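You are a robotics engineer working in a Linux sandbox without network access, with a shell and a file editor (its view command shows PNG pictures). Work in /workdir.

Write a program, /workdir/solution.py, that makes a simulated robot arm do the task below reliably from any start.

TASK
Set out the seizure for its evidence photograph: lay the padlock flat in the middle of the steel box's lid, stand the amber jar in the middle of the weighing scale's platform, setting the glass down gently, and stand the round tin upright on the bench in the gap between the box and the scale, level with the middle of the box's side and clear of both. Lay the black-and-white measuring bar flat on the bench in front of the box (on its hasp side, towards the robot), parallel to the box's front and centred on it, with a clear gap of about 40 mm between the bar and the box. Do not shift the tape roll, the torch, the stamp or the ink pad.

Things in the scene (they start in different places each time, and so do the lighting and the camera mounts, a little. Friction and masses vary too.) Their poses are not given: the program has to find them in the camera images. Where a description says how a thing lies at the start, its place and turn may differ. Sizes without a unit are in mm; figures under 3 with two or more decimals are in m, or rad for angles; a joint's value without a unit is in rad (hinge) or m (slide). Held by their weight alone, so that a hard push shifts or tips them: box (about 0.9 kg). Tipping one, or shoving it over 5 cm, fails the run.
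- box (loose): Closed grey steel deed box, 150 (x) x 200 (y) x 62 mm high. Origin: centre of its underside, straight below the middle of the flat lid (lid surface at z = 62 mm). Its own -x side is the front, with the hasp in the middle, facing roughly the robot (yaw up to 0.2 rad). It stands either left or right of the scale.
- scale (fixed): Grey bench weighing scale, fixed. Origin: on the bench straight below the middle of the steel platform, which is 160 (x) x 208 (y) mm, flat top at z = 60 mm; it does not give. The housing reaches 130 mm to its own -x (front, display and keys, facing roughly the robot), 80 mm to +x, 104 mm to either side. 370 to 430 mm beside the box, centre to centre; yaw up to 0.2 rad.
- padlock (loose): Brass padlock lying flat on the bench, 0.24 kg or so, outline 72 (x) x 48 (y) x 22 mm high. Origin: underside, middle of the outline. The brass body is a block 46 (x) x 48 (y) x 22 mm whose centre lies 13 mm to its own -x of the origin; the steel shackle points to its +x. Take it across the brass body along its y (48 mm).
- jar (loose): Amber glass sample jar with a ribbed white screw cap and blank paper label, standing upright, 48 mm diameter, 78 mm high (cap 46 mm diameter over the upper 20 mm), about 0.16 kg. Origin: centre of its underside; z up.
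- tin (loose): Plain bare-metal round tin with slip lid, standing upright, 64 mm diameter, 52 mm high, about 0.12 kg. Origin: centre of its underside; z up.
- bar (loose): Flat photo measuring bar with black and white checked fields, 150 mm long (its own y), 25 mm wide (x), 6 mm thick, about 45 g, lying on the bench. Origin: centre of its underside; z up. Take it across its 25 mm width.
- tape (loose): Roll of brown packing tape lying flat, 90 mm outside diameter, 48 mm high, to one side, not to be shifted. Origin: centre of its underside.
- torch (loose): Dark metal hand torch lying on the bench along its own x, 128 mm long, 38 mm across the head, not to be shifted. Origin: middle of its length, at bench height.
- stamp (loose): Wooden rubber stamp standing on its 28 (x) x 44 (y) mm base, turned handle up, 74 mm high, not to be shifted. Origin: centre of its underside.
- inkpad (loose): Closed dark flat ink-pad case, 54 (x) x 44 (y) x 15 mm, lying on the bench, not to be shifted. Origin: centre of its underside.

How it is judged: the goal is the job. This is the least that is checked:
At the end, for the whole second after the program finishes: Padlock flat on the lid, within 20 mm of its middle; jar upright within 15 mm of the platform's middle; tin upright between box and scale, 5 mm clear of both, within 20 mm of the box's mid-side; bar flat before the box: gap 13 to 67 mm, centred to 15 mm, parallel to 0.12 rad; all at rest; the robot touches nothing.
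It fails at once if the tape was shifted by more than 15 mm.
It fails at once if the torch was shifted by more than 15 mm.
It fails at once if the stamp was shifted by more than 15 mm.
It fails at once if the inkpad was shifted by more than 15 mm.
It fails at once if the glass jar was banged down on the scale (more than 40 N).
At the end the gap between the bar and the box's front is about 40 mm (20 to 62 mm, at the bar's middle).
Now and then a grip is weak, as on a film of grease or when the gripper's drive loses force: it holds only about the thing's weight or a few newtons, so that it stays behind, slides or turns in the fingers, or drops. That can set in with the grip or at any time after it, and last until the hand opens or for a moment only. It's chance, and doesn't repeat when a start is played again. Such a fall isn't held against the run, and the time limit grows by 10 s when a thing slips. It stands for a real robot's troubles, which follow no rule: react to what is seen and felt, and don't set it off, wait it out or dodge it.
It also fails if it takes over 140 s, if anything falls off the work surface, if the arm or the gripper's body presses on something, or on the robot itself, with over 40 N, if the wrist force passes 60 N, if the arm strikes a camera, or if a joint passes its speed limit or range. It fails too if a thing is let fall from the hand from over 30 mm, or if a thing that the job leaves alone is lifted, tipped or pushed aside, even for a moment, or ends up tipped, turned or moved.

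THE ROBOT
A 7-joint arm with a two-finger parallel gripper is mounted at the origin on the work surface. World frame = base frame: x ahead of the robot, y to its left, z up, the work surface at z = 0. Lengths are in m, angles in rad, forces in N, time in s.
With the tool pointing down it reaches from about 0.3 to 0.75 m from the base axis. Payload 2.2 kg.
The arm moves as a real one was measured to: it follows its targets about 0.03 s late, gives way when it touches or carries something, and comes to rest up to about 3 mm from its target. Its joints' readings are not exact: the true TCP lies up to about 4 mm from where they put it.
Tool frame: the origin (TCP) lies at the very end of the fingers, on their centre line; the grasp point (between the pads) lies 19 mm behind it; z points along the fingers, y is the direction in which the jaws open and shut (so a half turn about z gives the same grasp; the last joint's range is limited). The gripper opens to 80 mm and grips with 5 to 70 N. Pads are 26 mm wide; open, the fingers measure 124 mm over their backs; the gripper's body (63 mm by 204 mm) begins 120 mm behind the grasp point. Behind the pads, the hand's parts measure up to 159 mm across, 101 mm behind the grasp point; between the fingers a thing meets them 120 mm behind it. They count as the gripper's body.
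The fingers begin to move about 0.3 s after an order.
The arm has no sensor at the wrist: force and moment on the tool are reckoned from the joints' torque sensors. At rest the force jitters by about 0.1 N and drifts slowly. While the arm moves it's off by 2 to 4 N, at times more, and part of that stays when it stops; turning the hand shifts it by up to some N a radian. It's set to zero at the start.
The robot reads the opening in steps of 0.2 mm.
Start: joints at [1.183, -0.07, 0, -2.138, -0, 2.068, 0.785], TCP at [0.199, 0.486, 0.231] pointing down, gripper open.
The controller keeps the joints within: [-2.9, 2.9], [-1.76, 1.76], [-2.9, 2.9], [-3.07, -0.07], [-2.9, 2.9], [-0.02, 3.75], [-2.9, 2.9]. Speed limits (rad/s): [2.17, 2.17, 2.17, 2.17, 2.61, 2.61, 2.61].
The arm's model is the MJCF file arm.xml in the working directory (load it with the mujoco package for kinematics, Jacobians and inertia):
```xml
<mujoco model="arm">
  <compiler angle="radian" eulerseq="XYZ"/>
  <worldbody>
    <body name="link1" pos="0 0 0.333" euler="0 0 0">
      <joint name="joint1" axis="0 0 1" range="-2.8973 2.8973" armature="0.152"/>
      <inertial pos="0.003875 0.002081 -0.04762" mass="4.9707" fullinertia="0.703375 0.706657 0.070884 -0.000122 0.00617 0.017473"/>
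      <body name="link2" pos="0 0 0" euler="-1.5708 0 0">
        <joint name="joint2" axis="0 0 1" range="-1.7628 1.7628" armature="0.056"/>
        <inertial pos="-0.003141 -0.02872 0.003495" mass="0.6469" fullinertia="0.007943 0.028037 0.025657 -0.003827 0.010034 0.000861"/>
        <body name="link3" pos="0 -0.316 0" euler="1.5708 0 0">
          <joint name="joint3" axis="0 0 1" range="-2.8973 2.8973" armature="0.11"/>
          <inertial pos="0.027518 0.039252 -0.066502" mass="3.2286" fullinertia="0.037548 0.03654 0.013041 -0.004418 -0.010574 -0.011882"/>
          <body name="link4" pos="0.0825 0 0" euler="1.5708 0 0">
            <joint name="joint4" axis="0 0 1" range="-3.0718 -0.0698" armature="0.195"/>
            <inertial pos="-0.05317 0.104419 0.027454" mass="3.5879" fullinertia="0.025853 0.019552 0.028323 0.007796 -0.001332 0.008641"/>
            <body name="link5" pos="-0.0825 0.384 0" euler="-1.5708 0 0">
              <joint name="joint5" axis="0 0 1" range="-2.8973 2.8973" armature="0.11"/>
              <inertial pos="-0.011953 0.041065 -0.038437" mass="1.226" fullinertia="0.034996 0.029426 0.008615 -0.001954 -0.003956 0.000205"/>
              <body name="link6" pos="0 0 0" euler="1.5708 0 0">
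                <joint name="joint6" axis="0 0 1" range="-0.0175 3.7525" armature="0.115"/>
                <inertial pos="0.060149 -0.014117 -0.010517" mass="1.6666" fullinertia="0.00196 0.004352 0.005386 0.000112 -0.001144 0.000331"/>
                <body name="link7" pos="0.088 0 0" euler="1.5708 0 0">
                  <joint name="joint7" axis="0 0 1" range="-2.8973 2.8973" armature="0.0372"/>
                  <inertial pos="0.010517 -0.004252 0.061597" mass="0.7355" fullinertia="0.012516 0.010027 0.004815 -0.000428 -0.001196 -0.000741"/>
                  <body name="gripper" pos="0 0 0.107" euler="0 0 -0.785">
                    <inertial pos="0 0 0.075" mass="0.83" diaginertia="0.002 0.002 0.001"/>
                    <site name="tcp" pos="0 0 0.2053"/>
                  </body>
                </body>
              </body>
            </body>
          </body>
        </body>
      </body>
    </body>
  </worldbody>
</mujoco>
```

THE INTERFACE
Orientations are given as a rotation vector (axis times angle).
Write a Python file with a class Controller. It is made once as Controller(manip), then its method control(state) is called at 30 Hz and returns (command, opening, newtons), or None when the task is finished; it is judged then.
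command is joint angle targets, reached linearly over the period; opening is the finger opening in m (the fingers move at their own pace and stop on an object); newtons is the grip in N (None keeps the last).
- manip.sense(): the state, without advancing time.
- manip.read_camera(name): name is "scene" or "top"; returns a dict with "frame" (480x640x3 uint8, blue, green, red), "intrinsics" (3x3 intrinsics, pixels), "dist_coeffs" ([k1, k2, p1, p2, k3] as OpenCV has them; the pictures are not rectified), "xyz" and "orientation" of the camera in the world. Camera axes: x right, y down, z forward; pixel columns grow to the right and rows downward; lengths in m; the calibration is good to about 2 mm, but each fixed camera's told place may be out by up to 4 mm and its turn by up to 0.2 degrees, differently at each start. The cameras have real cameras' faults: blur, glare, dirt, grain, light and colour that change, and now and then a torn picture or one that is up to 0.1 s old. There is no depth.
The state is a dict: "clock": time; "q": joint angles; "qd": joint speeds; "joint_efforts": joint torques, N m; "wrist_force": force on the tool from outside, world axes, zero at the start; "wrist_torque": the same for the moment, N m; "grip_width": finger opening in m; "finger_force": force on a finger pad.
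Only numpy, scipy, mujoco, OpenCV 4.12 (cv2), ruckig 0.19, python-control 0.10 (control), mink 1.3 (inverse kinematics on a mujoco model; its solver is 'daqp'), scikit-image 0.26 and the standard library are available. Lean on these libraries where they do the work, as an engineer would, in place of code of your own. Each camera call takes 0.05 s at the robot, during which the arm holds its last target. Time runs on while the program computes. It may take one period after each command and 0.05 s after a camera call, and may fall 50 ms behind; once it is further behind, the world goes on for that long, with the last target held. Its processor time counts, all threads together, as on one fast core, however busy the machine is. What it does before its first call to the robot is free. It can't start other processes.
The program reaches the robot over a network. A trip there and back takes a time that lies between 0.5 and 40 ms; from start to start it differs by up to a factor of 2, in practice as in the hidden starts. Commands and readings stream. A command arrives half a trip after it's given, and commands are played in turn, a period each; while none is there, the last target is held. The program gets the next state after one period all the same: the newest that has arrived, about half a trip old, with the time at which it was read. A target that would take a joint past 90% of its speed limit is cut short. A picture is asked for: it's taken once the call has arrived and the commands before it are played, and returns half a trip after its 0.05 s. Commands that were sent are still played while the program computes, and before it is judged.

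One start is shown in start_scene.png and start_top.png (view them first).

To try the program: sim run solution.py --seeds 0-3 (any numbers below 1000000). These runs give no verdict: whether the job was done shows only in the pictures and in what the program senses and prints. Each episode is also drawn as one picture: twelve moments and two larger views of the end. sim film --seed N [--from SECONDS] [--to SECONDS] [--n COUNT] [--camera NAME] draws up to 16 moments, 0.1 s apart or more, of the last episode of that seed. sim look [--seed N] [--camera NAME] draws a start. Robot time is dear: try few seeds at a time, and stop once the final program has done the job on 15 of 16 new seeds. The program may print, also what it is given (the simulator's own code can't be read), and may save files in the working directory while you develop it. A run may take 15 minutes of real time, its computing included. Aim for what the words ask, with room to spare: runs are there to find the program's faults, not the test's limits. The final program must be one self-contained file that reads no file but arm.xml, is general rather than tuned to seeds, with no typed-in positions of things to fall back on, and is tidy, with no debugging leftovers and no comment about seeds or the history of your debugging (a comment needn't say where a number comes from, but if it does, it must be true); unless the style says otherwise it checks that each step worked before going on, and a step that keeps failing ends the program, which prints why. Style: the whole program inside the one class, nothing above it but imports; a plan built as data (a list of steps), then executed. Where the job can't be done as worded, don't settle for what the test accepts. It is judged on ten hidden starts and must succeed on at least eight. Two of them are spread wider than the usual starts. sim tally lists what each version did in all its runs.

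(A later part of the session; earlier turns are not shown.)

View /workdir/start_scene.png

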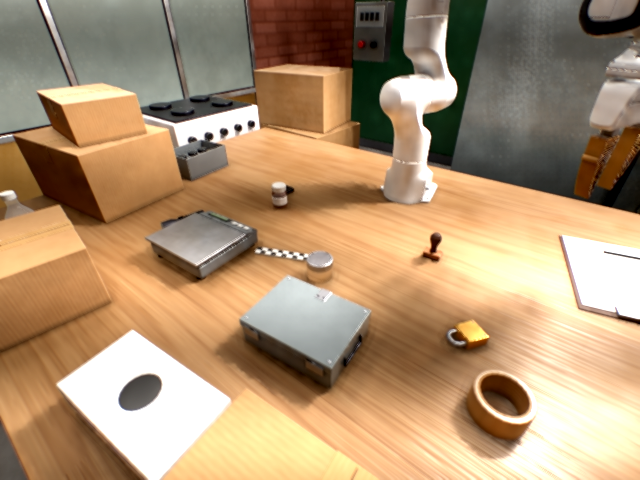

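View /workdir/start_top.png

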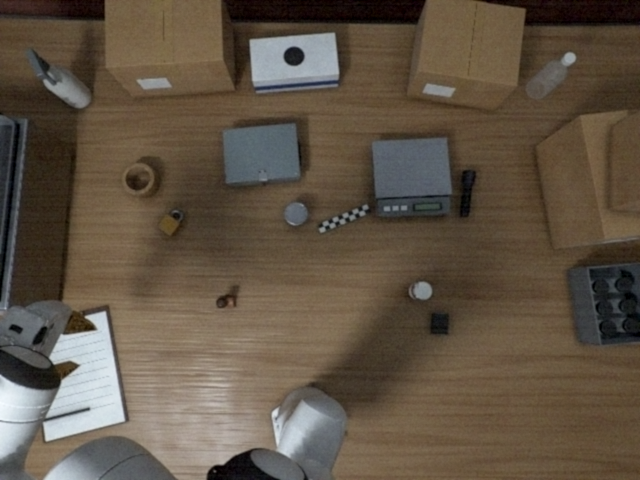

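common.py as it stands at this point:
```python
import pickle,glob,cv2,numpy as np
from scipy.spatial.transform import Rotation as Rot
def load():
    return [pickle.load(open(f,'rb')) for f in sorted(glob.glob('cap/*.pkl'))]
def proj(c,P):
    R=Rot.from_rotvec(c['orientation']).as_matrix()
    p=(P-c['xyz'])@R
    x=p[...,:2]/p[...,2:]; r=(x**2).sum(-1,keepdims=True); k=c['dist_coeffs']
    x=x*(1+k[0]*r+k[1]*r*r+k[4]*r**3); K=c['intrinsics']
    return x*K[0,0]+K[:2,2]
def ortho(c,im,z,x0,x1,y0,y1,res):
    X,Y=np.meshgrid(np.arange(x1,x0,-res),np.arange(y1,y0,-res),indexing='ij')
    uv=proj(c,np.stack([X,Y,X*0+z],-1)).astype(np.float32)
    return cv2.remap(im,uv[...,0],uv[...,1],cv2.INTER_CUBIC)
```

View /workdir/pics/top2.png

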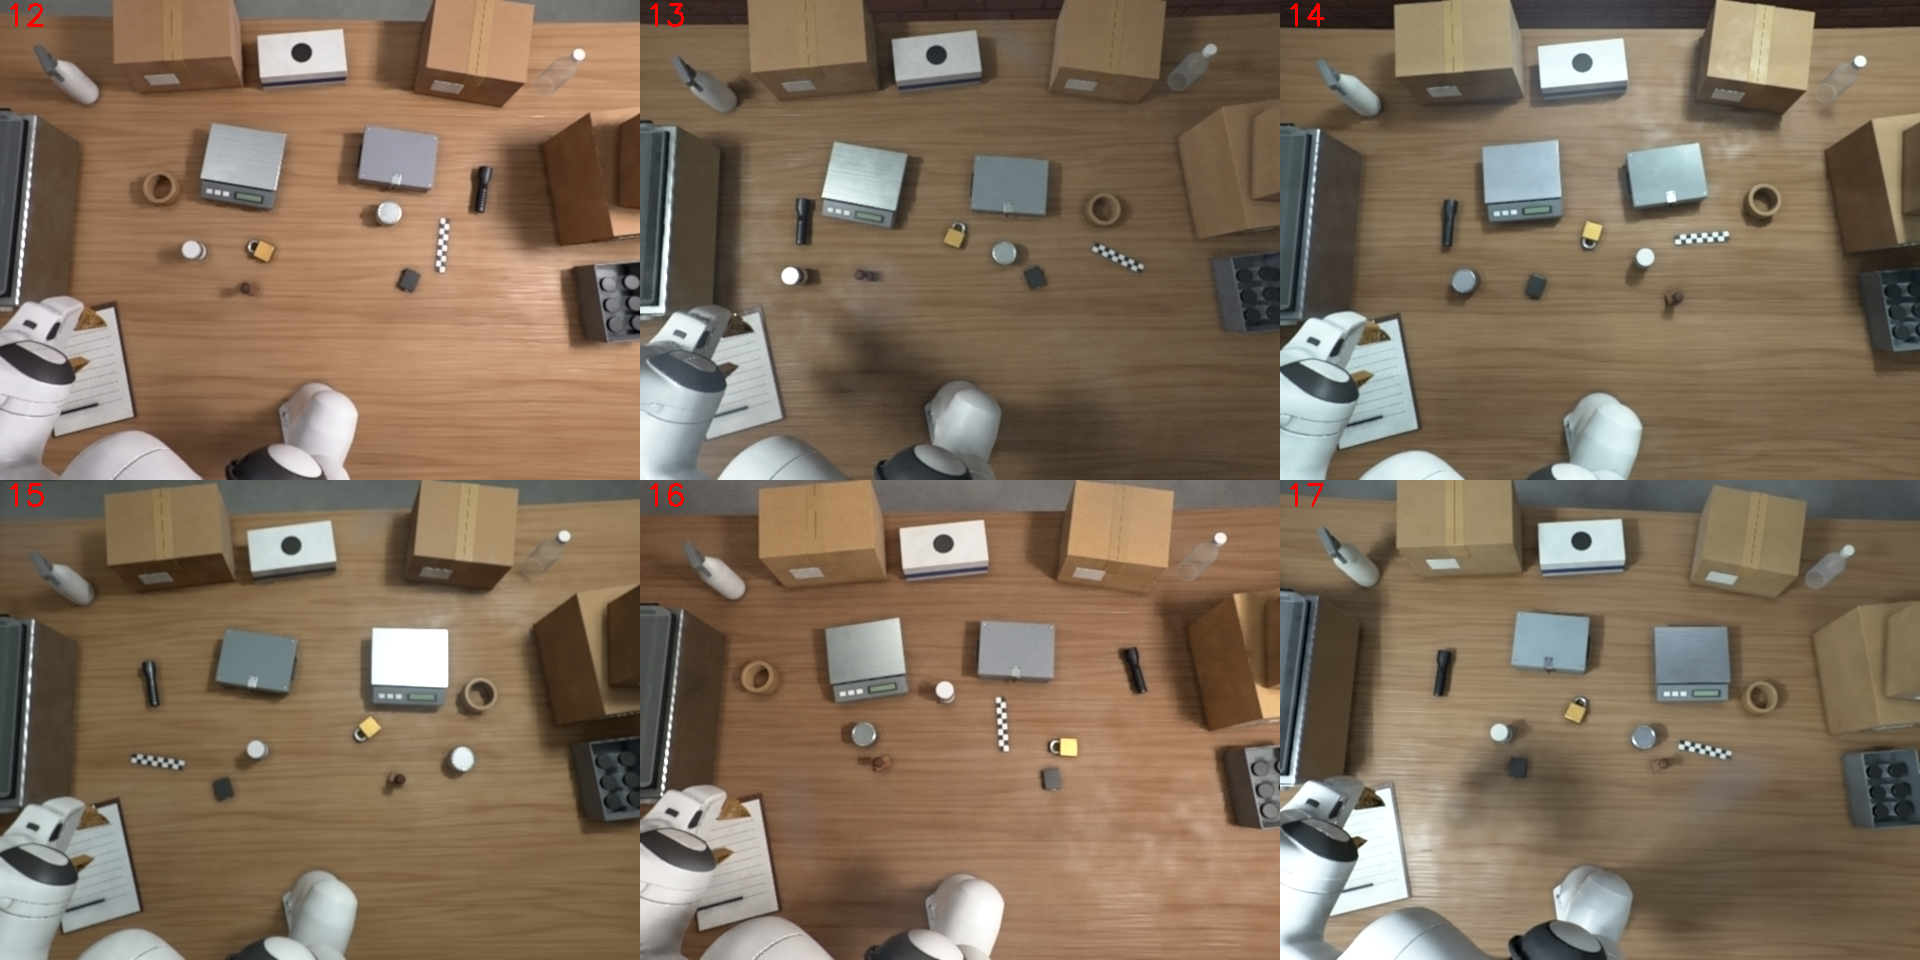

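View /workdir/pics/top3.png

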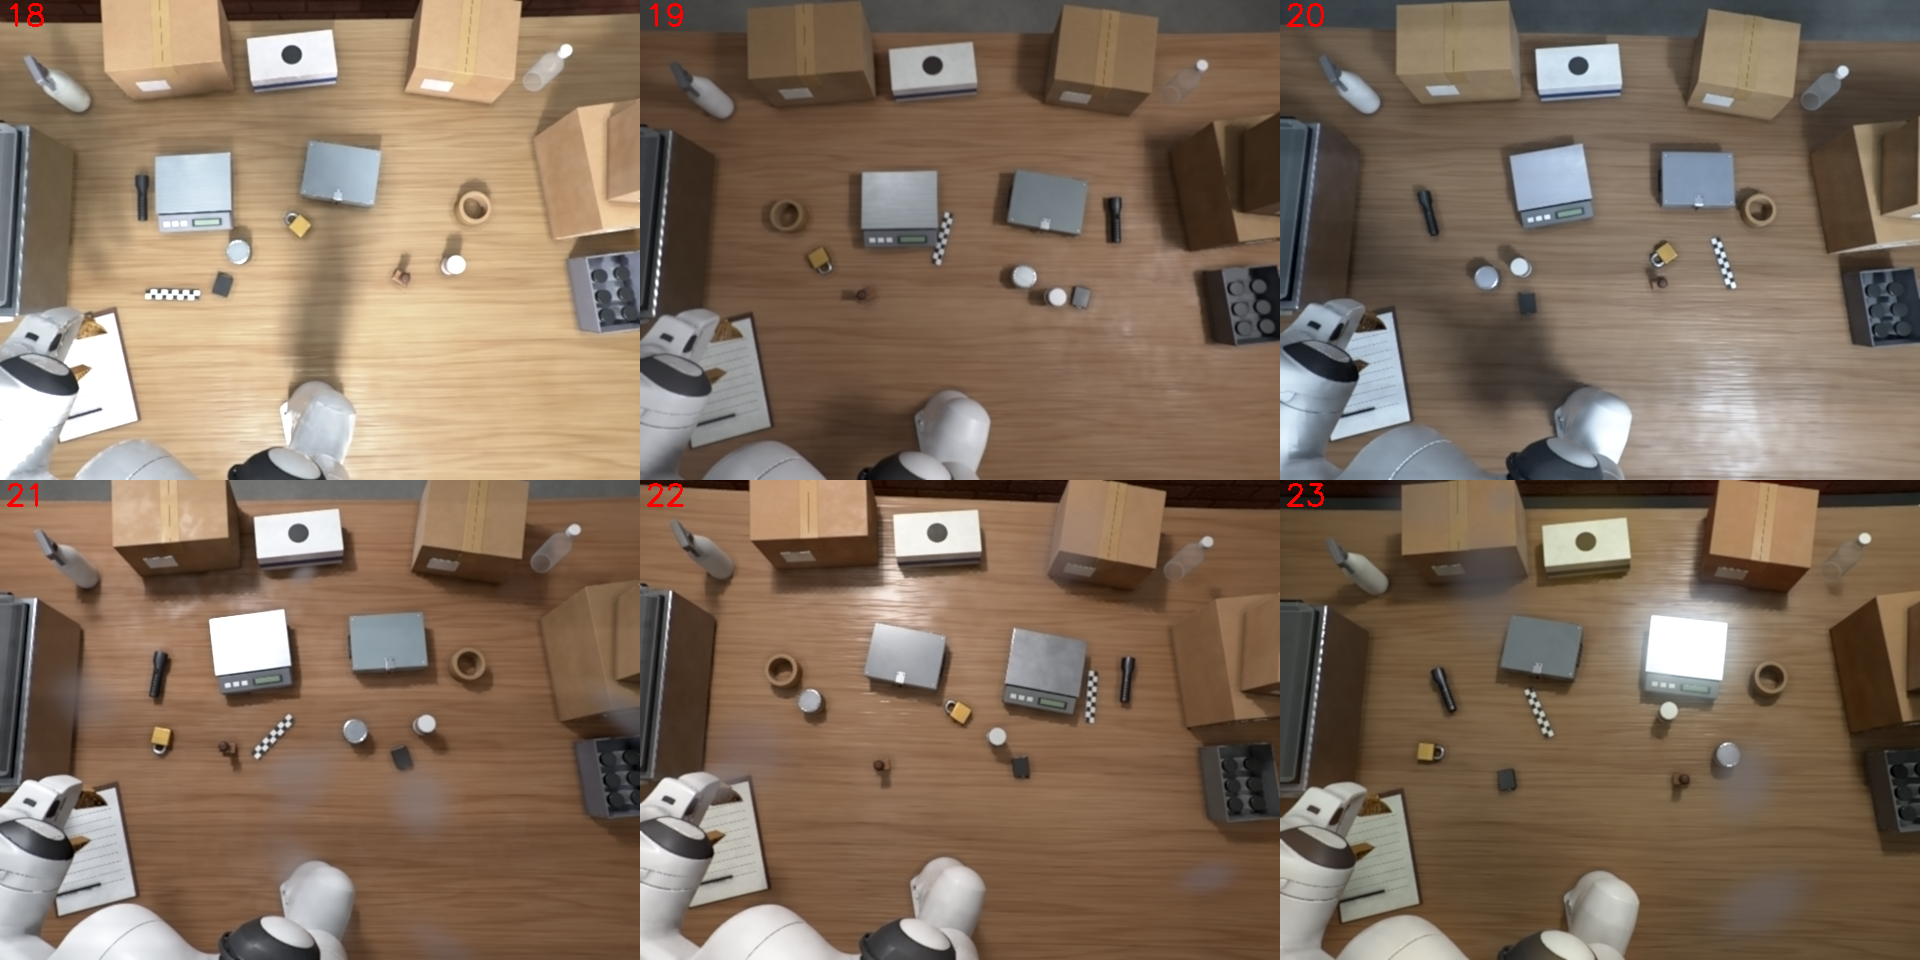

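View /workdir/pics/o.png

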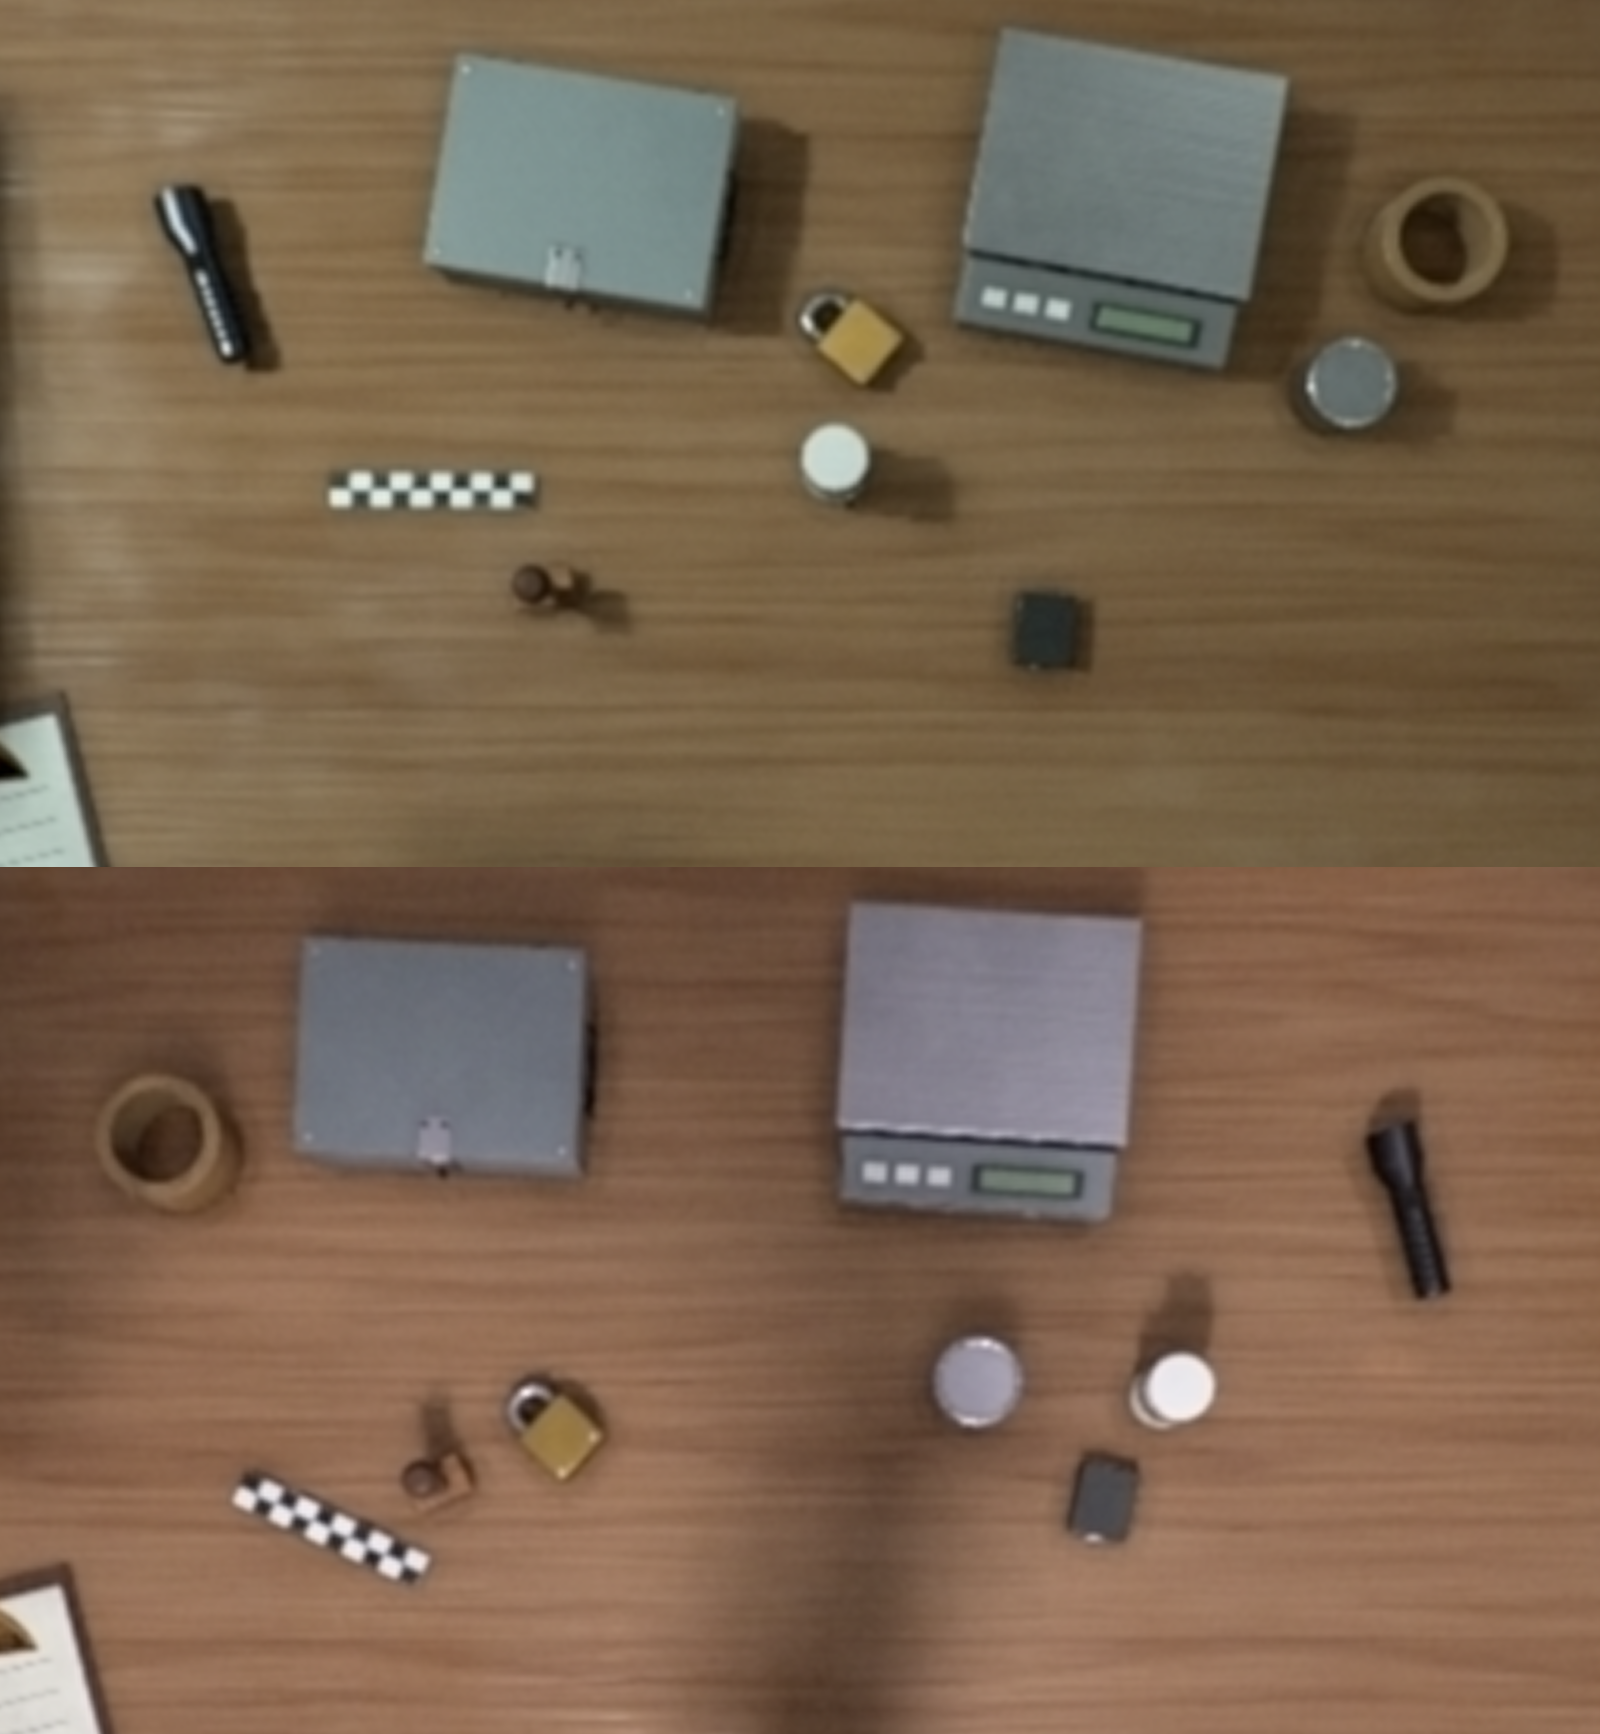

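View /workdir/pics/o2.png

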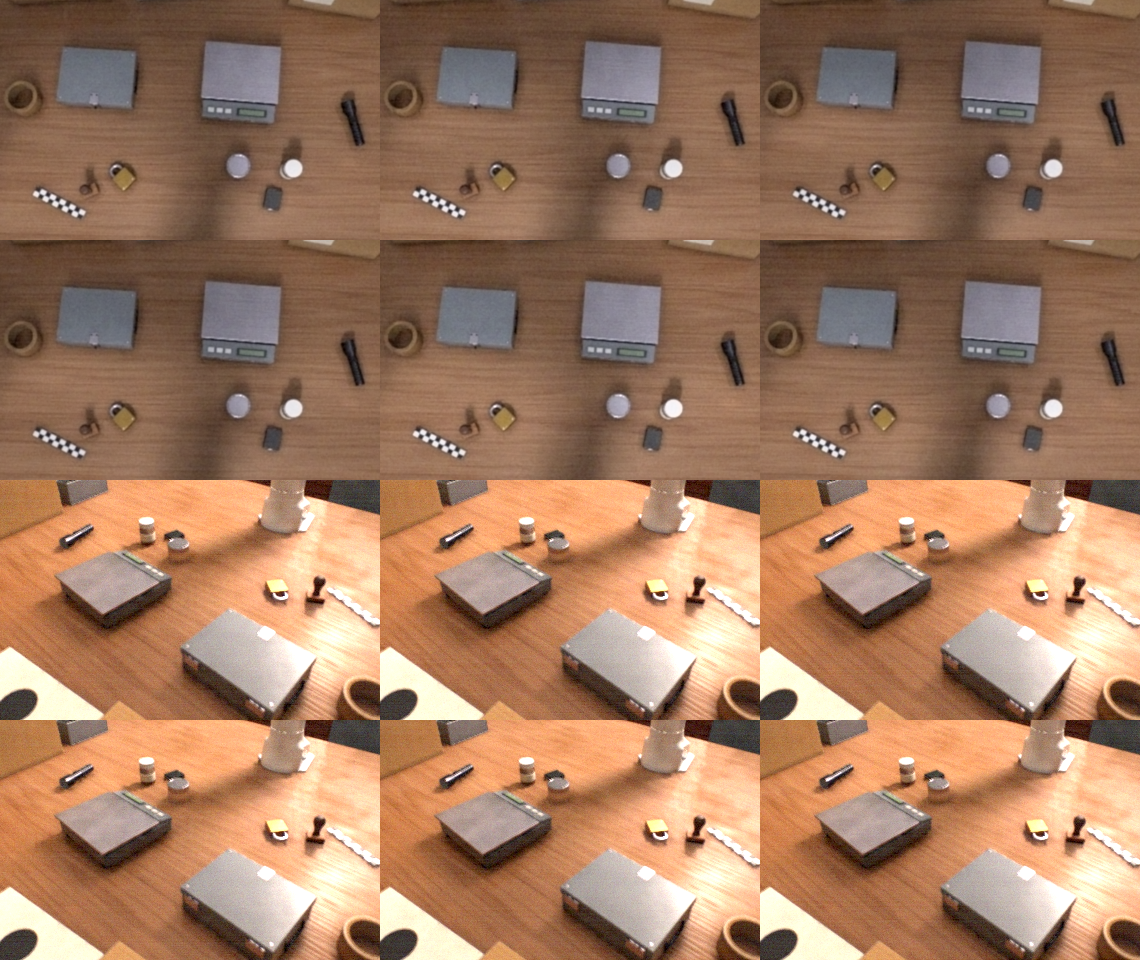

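```bash
cd /workdir; cat > exp1.py <<'E'
import numpy as np, pickle, mujoco, mink, time
from scipy.spatial.transform import Rotation as Rot
class Controller:
    def __init__(s, manip):
        s.m=manip; s.model=mujoco.MjModel.from_xml_path('arm.xml'); s.cfg=mink.Configuration(s.model); s.fkc=mink.Configuration(s.model)
        s.task=mink.FrameTask('tcp','site',1.,.5,lm_damping=1e-4); s.post=mink.PostureTask(s.model,[0,0,.02,0,0,0,0]); s.post.set_target(np.zeros(7))
        s.g=None; s.log=[]; s.pics=[]; s.op=.08
    def fk(s,q):
        s.fkc.update(q); return s.fkc.get_transform_frame_to_world('tcp','site').translation()
    def ik(s,p):
        R=(Rot.from_euler('z',p[3])*Rot.from_euler('x',np.pi)).as_matrix()
        s.task.set_target(mink.SE3.from_rotation_and_translation(mink.SO3.from_matrix(R),p[:3]))
        for i in range(3): s.cfg.integrate_inplace(mink.solve_ik(s.cfg,[s.task,s.post],1.,'daqp',1e-6),1.)
        return s.cfg.q.copy()
    def control(s,st):
        s.st=st
        if s.g is None: s.g=s.run()
        try: q=next(s.g)
        except StopIteration:
            pickle.dump((s.log,s.pics),open('exp1.pkl','wb')); return None
        s.log.append((st['clock'],*s.p,*s.fk(st['q']),*st['wrist_force'],st['grip_width'],st['finger_force'],s.op))
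        return q,s.op,20
    def move(s,p,T):
        a=s.p.copy(); n=int(T*30)
        for i in range(1,n+1):
            u=i/n; s.p=a+(np.array(p)-a)*(10*u**3-15*u**4+6*u**5); yield s.ik(s.p)
    def wait(s,T):
        for i in range(int(T*30)): yield s.ik(s.p)
    def pic(s):
        s.pics.append((s.st,s.p.copy(),[s.m.read_camera('scene') for i in range(3)],[s.m.read_camera('top') for i in range(3)]))
    def run(s):
        s.cfg.update(s.st['q']); s.p=np.r_[s.fk(s.st['q']),1.183]
        yield from s.move([.66,.3,.25,.32],2.5); yield from s.wait(.5); s.pic()
        s.op=0; yield from s.wait(1.5); s.pic()
        yield from s.move([.66,.3,.25,.32+1.57],1.5); yield from s.wait(.5); s.pic()
        s.op=.04
        yield from s.move([.3,.1,.25,0],2); yield from s.move([.3,.1,.03,0],1.2); yield from s.wait(.5)
        f0=s.st['wrist_force'][2]
        while s.st['wrist_force'][2]-f0<15 and s.p[2]>-.02:
            s.p[2]-=.02/30; yield s.ik(s.p)
        yield from s.wait(.5); s.pic()
        yield from s.move([.3,.1,.1,0],1); yield from s.wait(.5)
E
sim run exp1.py --seeds 1; python - <<'E'
from common import *
np.set_printoptions(precision=4,suppress=True,linewidth=200,threshold=100000)
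L,P=pickle.load(open('exp1.pkl','rb'));L=np.array(L)
L2=np.c_[L[:,0],L[:,3],(L[:,5:8]-L[:,1:4])*1000,L[:,8:]]
print(L2[:290:6]);print(L2[290:400:2])
o=[]
for st,p,sc,tp in P:
    im=np.mean([c['frame'] for c in sc],0).astype(np.uint8); u=proj(sc[0],p[:3]); 
    x,y=int(u[0])-80,max(0,int(u[1])-200)
    c=cv2.resize(im[y:y+230,x:x+160],None,fx=3,fy=3,interpolation=cv2.INTER_CUBIC); cv2.circle(c,(int((u[0]-x+.5)*3),int((u[1]-y+.5)*3)),2,(255,0,0),-1); o.append(c)
cv2.imwrite('pics/o.png',np.hstack(o))
cv2.imwrite('pics/o2.png',np.hstack([P[0][3][0]['frame'],P[3][3][0]['frame']]))
E
```

View /workdir/pics/o.png

View /workdir/pics/o2.png

```text
seed 1: ran (16.39 s)
  peaks (forces smoothed over 0.04 s; joint_speed as a share of its limit): {'wrist_N': 17.83, 'joint_speed': 0.76}
seed 1 drawn, picture: /workdir/pics/film_25_1.png
1 run
[[  0.       0.2303  -0.0107   0.0043  -0.0005   0.       0.       0.       0.0805   0.       0.08  ]
 [  0.2      0.2304  -2.4279   0.3878  -0.9075  -0.1836   0.4903  -0.764    0.0805   0.       0.08  ]
 [  0.4      0.2311  -6.8133   2.0468  -1.5101  -0.7329   1.4884   0.6866   0.08     0.       0.08  ]
 [  0.6      0.2324 -11.6675   3.7424  -1.3047  -0.2294   1.1892  -1.343    0.08     0.       0.08  ]
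 [  0.8      0.2344 -15.8724   4.9072  -1.4877  -1.6547   0.1069  -0.6546   0.08     0.       0.08  ]
 [  1.       0.237  -18.6082   5.7582  -1.8891  -2.4168  -0.3307   0.6301   0.08     0.       0.08  ]
 [  1.2      0.2399 -19.8188   5.4956  -2.1449  -1.8873   0.1688   0.3107   0.08     0.       0.08  ]
 [  1.4      0.2428 -19.0388   4.6746  -2.5835  -1.7526  -1.1578  -0.5756   0.08     0.       0.08  ]
 [  1.6      0.2455 -16.627    3.4677  -2.7747  -2.2182  -0.4968   0.0131   0.08     0.       0.08  ]
 [  1.8      0.2476 -12.5874   1.932   -2.8481  -3.2764   0.1403  -0.8837   0.08     0.       0.08  ]
 [  2.       0.2491  -7.6676   0.4212  -2.6022  -2.6801  -0.2373   0.7945   0.08     0.       0.08  ]
 [  2.2      0.2498  -2.8649  -0.745   -2.0862  -2.6557  -0.8393  -0.9936   0.08     0.       0.08  ]
 [  2.4      0.25     0.1379  -1.1733  -1.3492  -3.2268   1.0249  -0.7128   0.08     0.       0.08  ]
 [  2.6      0.25     0.2075  -0.7093  -1.0036  -4.342    1.135   -0.9565   0.08     0.       0.08  ]
 [  2.8      0.25     0.205   -0.7114  -1.008   -4.4494   1.267   -0.974    0.08     0.       0.08  ]
 [  3.       0.25     0.2035  -0.7112  -1.005   -4.6546   1.1435  -0.8703   0.08     0.       0.    ]
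 [  3.5083   0.25     0.2057  -0.7142  -1.0058  -4.6965   1.3612  -0.7488   0.08     0.       0.    ]
 [  3.7083   0.25     0.2062  -0.7145  -1.008   -4.5632   1.3987  -0.9067   0.0737   0.       0.    ]
 [  3.9083   0.25     0.2047  -0.7132  -1.0079  -4.6738   1.458   -0.8276   0.0544   0.       0.    ]
 [  4.1083   0.25     0.2059  -0.7131  -1.0044  -4.6213   1.5425  -0.9478   0.0344   0.       0.    ]
 [  4.3083   0.25     0.2067  -0.7144  -1.0062  -4.7217   1.4892  -0.9495   0.0143   0.       0.    ]
 [  4.5083   0.25     0.2049  -0.7127  -1.0072  -4.8248   1.4214  -1.0681   0.0005   0.       0.    ]
 [  4.7083   0.25     0.2032  -0.7115  -1.0072  -4.8947   1.4229  -1.0828   0.0005   0.       0.    ]
 [  5.2083   0.25     0.1968  -0.6967  -1.0075  -4.6586   1.4661  -0.8036   0.0005   0.       0.    ]
 [  5.4083   0.25    -0.0348  -0.1888  -1.0096  -3.6213  -0.9539   0.724    0.0005   0.       0.    ]
 [  5.6083   0.25    -0.1903   0.1543  -1.0066  -2.4265   0.0819  -0.7543   0.0005   0.       0.    ]
 [  5.8083   0.25    -0.3257   0.4491  -1.0074  -0.8941  -0.5456  -1.0152   0.0005   0.       0.    ]
 [  6.0083   0.25    -0.3203   0.4395  -1.0084   1.3021   1.2624  -0.6426   0.0005   0.       0.    ]
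 [  6.2083   0.25    -0.2371   0.2949  -0.9843   1.0149   2.7797   0.3075   0.0005   0.       0.    ]
 [  6.4083   0.25    -0.0642  -0.0083  -0.9326   1.7542   3.6287   0.475    0.0005   0.       0.    ]
 [  6.6083   0.25     0.0565  -0.262   -0.9229   3.6355   3.919   -0.5042   0.0005   0.       0.    ]
 [  6.8083   0.25     0.0586  -0.2636  -0.9223   3.78     4.0827  -0.3166   0.0005   0.       0.    ]
 [  7.0083   0.25     0.0592  -0.263   -0.9217   3.8899   4.0524  -0.3166   0.0005   0.       0.    ]
 [  7.5167   0.25     1.027    0.2606  -0.921    3.5135   3.9772  -0.1335   0.0005   0.       0.04  ]
 [  7.7167   0.25     7.9896   3.4558  -1.3719   3.3847   4.0187   0.5798   0.0005   0.       0.04  ]
 [  7.9167   0.25    14.9583   6.983    0.5925   2.7033   2.4855   0.1605   0.0161   0.       0.04  ]
 [  8.1167   0.25    20.5055   9.5358   1.0609   1.8082   2.6247   0.1621   0.036    0.       0.04  ]
 [  8.3167   0.25    22.6998  10.67     1.4762   1.7537   0.9229   0.0953   0.0399   0.       0.04  ]
 [  8.5167   0.25    21.4678  10.1629   1.2407  -1.2776   0.7309  -0.3466   0.0399   0.       0.04  ]
 [  8.7167   0.25    18.1126   8.6714   0.8355  -3.3047   0.5892  -0.8144   0.0399   0.       0.04  ]
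 [  8.9167   0.25    11.5165   5.7294   0.199   -5.2092   0.7369  -0.3922   0.0399   0.       0.04  ]
 [  9.1167   0.25     4.7442   2.5855  -0.1672  -5.5186  -0.705    0.447    0.0399   0.       0.04  ]
 [  9.3167   0.25     0.3753   0.5151  -0.6235  -5.3033   1.7191   0.278    0.0399   0.       0.04  ]
 [  9.5167   0.2475  -0.1036   0.3235   1.6585  -4.5634   1.1766   0.5802   0.0399   0.       0.04  ]
 [  9.7167   0.2203  -1.8397  -0.2319  14.9534  -6.0775   1.049    2.8786   0.0399   0.       0.04  ]
 [  9.9167   0.1627  -2.8384  -0.5277  21.1354  -4.364    0.516    1.0973   0.0399   0.       0.04  ]
 [ 10.1167   0.0957  -3.8063  -0.9084  19.9738  -5.1239   1.4336   0.2953   0.0399   0.       0.04  ]
 [ 10.3167   0.0468  -2.8369  -0.7871  10.0309  -5.6424   0.3302   0.0128   0.0399   0.       0.04  ]
 [ 10.5167   0.0303  -0.8675  -0.2769  -0.4235  -4.382    1.2932  -0.8339   0.0399   0.       0.04  ]]
[[ 10.5833   0.03    -0.4416  -0.1445  -1.4469  -4.8539   1.0785  -1.2323   0.0399   0.       0.04  ]
 [ 10.65     0.03    -0.0729  -0.0208  -1.0714  -4.7712   0.7616  -0.3306   0.0399   0.       0.04  ]
 [ 10.7167   0.03     0.2955   0.103   -0.6674  -4.7359   0.1048  -0.1525   0.0399   0.       0.04  ]
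 [ 10.7833   0.03     0.3113   0.1091  -0.633   -4.42     0.1031  -0.0164   0.0399   0.       0.04  ]
 [ 10.85     0.03     0.2286   0.0821  -0.6765  -4.235    0.3671  -0.1622   0.0399   0.       0.04  ]
 [ 10.9167   0.03     0.2055   0.073   -0.6895  -3.9972   0.3586  -0.1479   0.0399   0.       0.04  ]
 [ 10.9833   0.03     0.2046   0.0746  -0.6901  -3.9823   0.3837  -0.0816   0.0399   0.       0.04  ]
 [ 11.05     0.03     0.2021   0.0731  -0.691   -3.8851   0.4634  -0.1615   0.0399   0.       0.04  ]
 [ 11.1167   0.0293   0.2053   0.0735  -0.0225  -3.9276   0.4299  -0.1999   0.0399   0.       0.04  ]
 [ 11.1833   0.028    0.0491   0.0223   1.228   -3.7628   0.6268   0.4835   0.0399   0.       0.04  ]
 [ 11.25     0.0267  -0.5734  -0.1853   2.0543  -4.7943  -0.3921  -0.2007   0.0399   0.       0.04  ]
 [ 11.3167   0.0253  -0.8934  -0.2976   2.2143  -4.2042   0.1693   0.292    0.0399   0.       0.04  ]
 [ 11.3833   0.024   -0.8474  -0.2935   1.8809  -3.4647   1.1137   0.8835   0.0399   0.       0.04  ]
 [ 11.45     0.0227  -0.8458  -0.3013   1.4605  -4.2966  -0.2365   0.5838   0.0399   0.       0.04  ]
 [ 11.5167   0.0213  -0.8399  -0.3075   1.3266  -3.8908   0.0312   0.3946   0.0399   0.       0.04  ]
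 [ 11.5833   0.02    -0.7725  -0.2926   1.4794  -3.8529   0.7426   0.0759   0.0399   0.       0.04  ]
 [ 11.65     0.0187  -0.7416  -0.2889   1.6662  -4.4443  -0.1821   0.0531   0.0399   0.       0.04  ]
 [ 11.7167   0.0173  -0.7682  -0.3059   1.718   -4.9812   0.0047  -0.2207   0.0399   0.       0.04  ]
 [ 11.7833   0.016   -0.7991  -0.3249   1.6573  -5.2653   0.1052  -0.6296   0.0399   0.       0.04  ]
 [ 11.85     0.0147  -0.8187  -0.3391   1.5779  -5.2546  -1.0383   0.7482   0.0399   0.       0.04  ]
 [ 11.9167   0.0133  -0.8307  -0.3528   1.5461  -4.4448  -0.0701  -0.1582   0.0399   0.       0.04  ]
 [ 11.9833   0.012   -0.8503  -0.3647   1.5595  -4.7022  -0.325    0.5246   0.0399   0.       0.04  ]
 [ 12.05     0.0107  -0.8803  -0.3824   1.5787  -4.5862  -0.6179   0.9307   0.0399   0.       0.04  ]
 [ 12.1167   0.0093  -0.9183  -0.4039   1.5794  -4.3861   0.0235   0.6802   0.0399   0.       0.04  ]
 [ 12.1833   0.008   -0.9683  -0.4292   1.5558  -4.5053   0.1079  -0.1021   0.0399   0.       0.04  ]
 [ 12.25     0.0067  -1.0189  -0.4543   1.5297  -4.9533   0.467    0.7279   0.0399   0.       0.04  ]
 [ 12.3167   0.0053  -1.0781  -0.4824   1.5079  -4.9667  -0.0114   0.9904   0.0399   0.       0.04  ]
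 [ 12.3833   0.004   -1.1376  -0.5107   1.4965  -4.9699   0.068    0.2657   0.0399   0.       0.04  ]
 [ 12.45     0.0027  -1.2024  -0.5408   1.4847  -5.4781   0.3598   1.4711   0.0399   0.       0.04  ]
 [ 12.5167   0.0013  -1.2303  -0.5566   1.4869  -5.4193   0.9434   2.2386   0.0399   0.       0.04  ]
 [ 12.5833   0.      -1.2119  -0.5593   1.4979  -5.0498   1.5917   1.5412   0.0399   0.       0.04  ]
 [ 12.65    -0.0013  -1.0652  -0.5198   1.5986  -7.4307   1.1596   8.117    0.0399   3.4858   0.04  ]
 [ 12.7167  -0.0027  -0.9089  -0.4702   2.6406 -10.0225   0.0295  14.1321   0.0399   6.0884   0.04  ]
 [ 12.7833  -0.0033  -0.9603  -0.4876   3.2261 -10.0966   0.1685  15.232    0.0399   6.8275   0.04  ]
 [ 12.85    -0.0033  -0.8888  -0.4645   3.081  -10.463   -0.2746  18.3094   0.0399   8.5034   0.04  ]
 [ 12.9167  -0.0033  -0.8854  -0.4631   3.0817 -10.476   -0.4154  18.2154   0.0399   8.4364   0.04  ]
 [ 12.9833  -0.0033  -0.8876  -0.464    3.0806 -10.4528  -0.4782  18.1695   0.0399   8.4524   0.04  ]
 [ 13.05    -0.0033  -0.8866  -0.463    3.0814 -10.5148  -0.5037  18.2552   0.0399   8.4521   0.04  ]
 [ 13.1167  -0.0033  -0.888   -0.4653   3.0801 -10.4943  -0.5227  18.266    0.0399   8.4506   0.04  ]
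 [ 13.1833  -0.0033  -0.8862  -0.4647   3.0812 -10.5278  -0.5228  18.2131   0.0399   8.4512   0.04  ]
 [ 13.25    -0.0033  -0.8863  -0.4651   3.0809 -10.4901  -0.4761  18.2583   0.0399   8.4511   0.04  ]
 [ 13.625   -0.0031  -0.8878  -0.465    2.8041 -10.3856  -0.4843  18.242    0.0399   8.4515   0.04  ]
 [ 13.6917  -0.0013  -0.8629  -0.4565   1.106  -10.6864  -0.4641  18.1101   0.0399   8.3937   0.04  ]
 [ 13.7583   0.0027  -0.8014  -0.4344  -2.633   -9.5352   0.056   12.4313   0.0399   6.0992   0.04  ]
 [ 13.825    0.0093  -0.6953  -0.3916  -7.8177  -4.5448   1.4895  -1.7107   0.0399   0.       0.04  ]
 [ 13.8917   0.0184   0.5082   0.0349 -12.4818  -6.4297   0.2957  -2.7277   0.0399   0.       0.04  ]
 [ 13.9583   0.0295   1.4538   0.3997 -14.6743  -4.9521   1.1363  -0.8105   0.0399   0.       0.04  ]
 [ 14.025    0.0419   1.9274   0.6307 -14.3789  -5.5508   0.6406  -1.9353   0.0399   0.       0.04  ]
 [ 14.0917   0.0548   1.8849   0.6947 -12.9496  -4.342    1.7454  -1.0582   0.0399   0.       0.04  ]
 [ 14.1583   0.0672   1.3811   0.5989 -11.5039  -5.0183   1.1159   0.4207   0.0399   0.       0.04  ]
 [ 14.225    0.0783   0.8871   0.4906 -10.0592  -4.6666   0.749    0.6075   0.0399   0.       0.04  ]
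 [ 14.2917   0.0874   0.676    0.465   -8.1439  -5.8117   0.7065   0.2585   0.0399   0.       0.04  ]
 [ 14.3583   0.094    0.599    0.4704  -5.6484  -5.6689   0.8646  -0.6832   0.0399   0.       0.04  ]
 [ 14.425    0.098    0.4271   0.4351  -3.0083  -4.0898   0.9258  -0.7462   0.0399   0.       0.04  ]
 [ 14.4917   0.0997   0.1365   0.3488  -0.9158  -5.22     0.8724   0.3808   0.0399   0.       0.04  ]]
```

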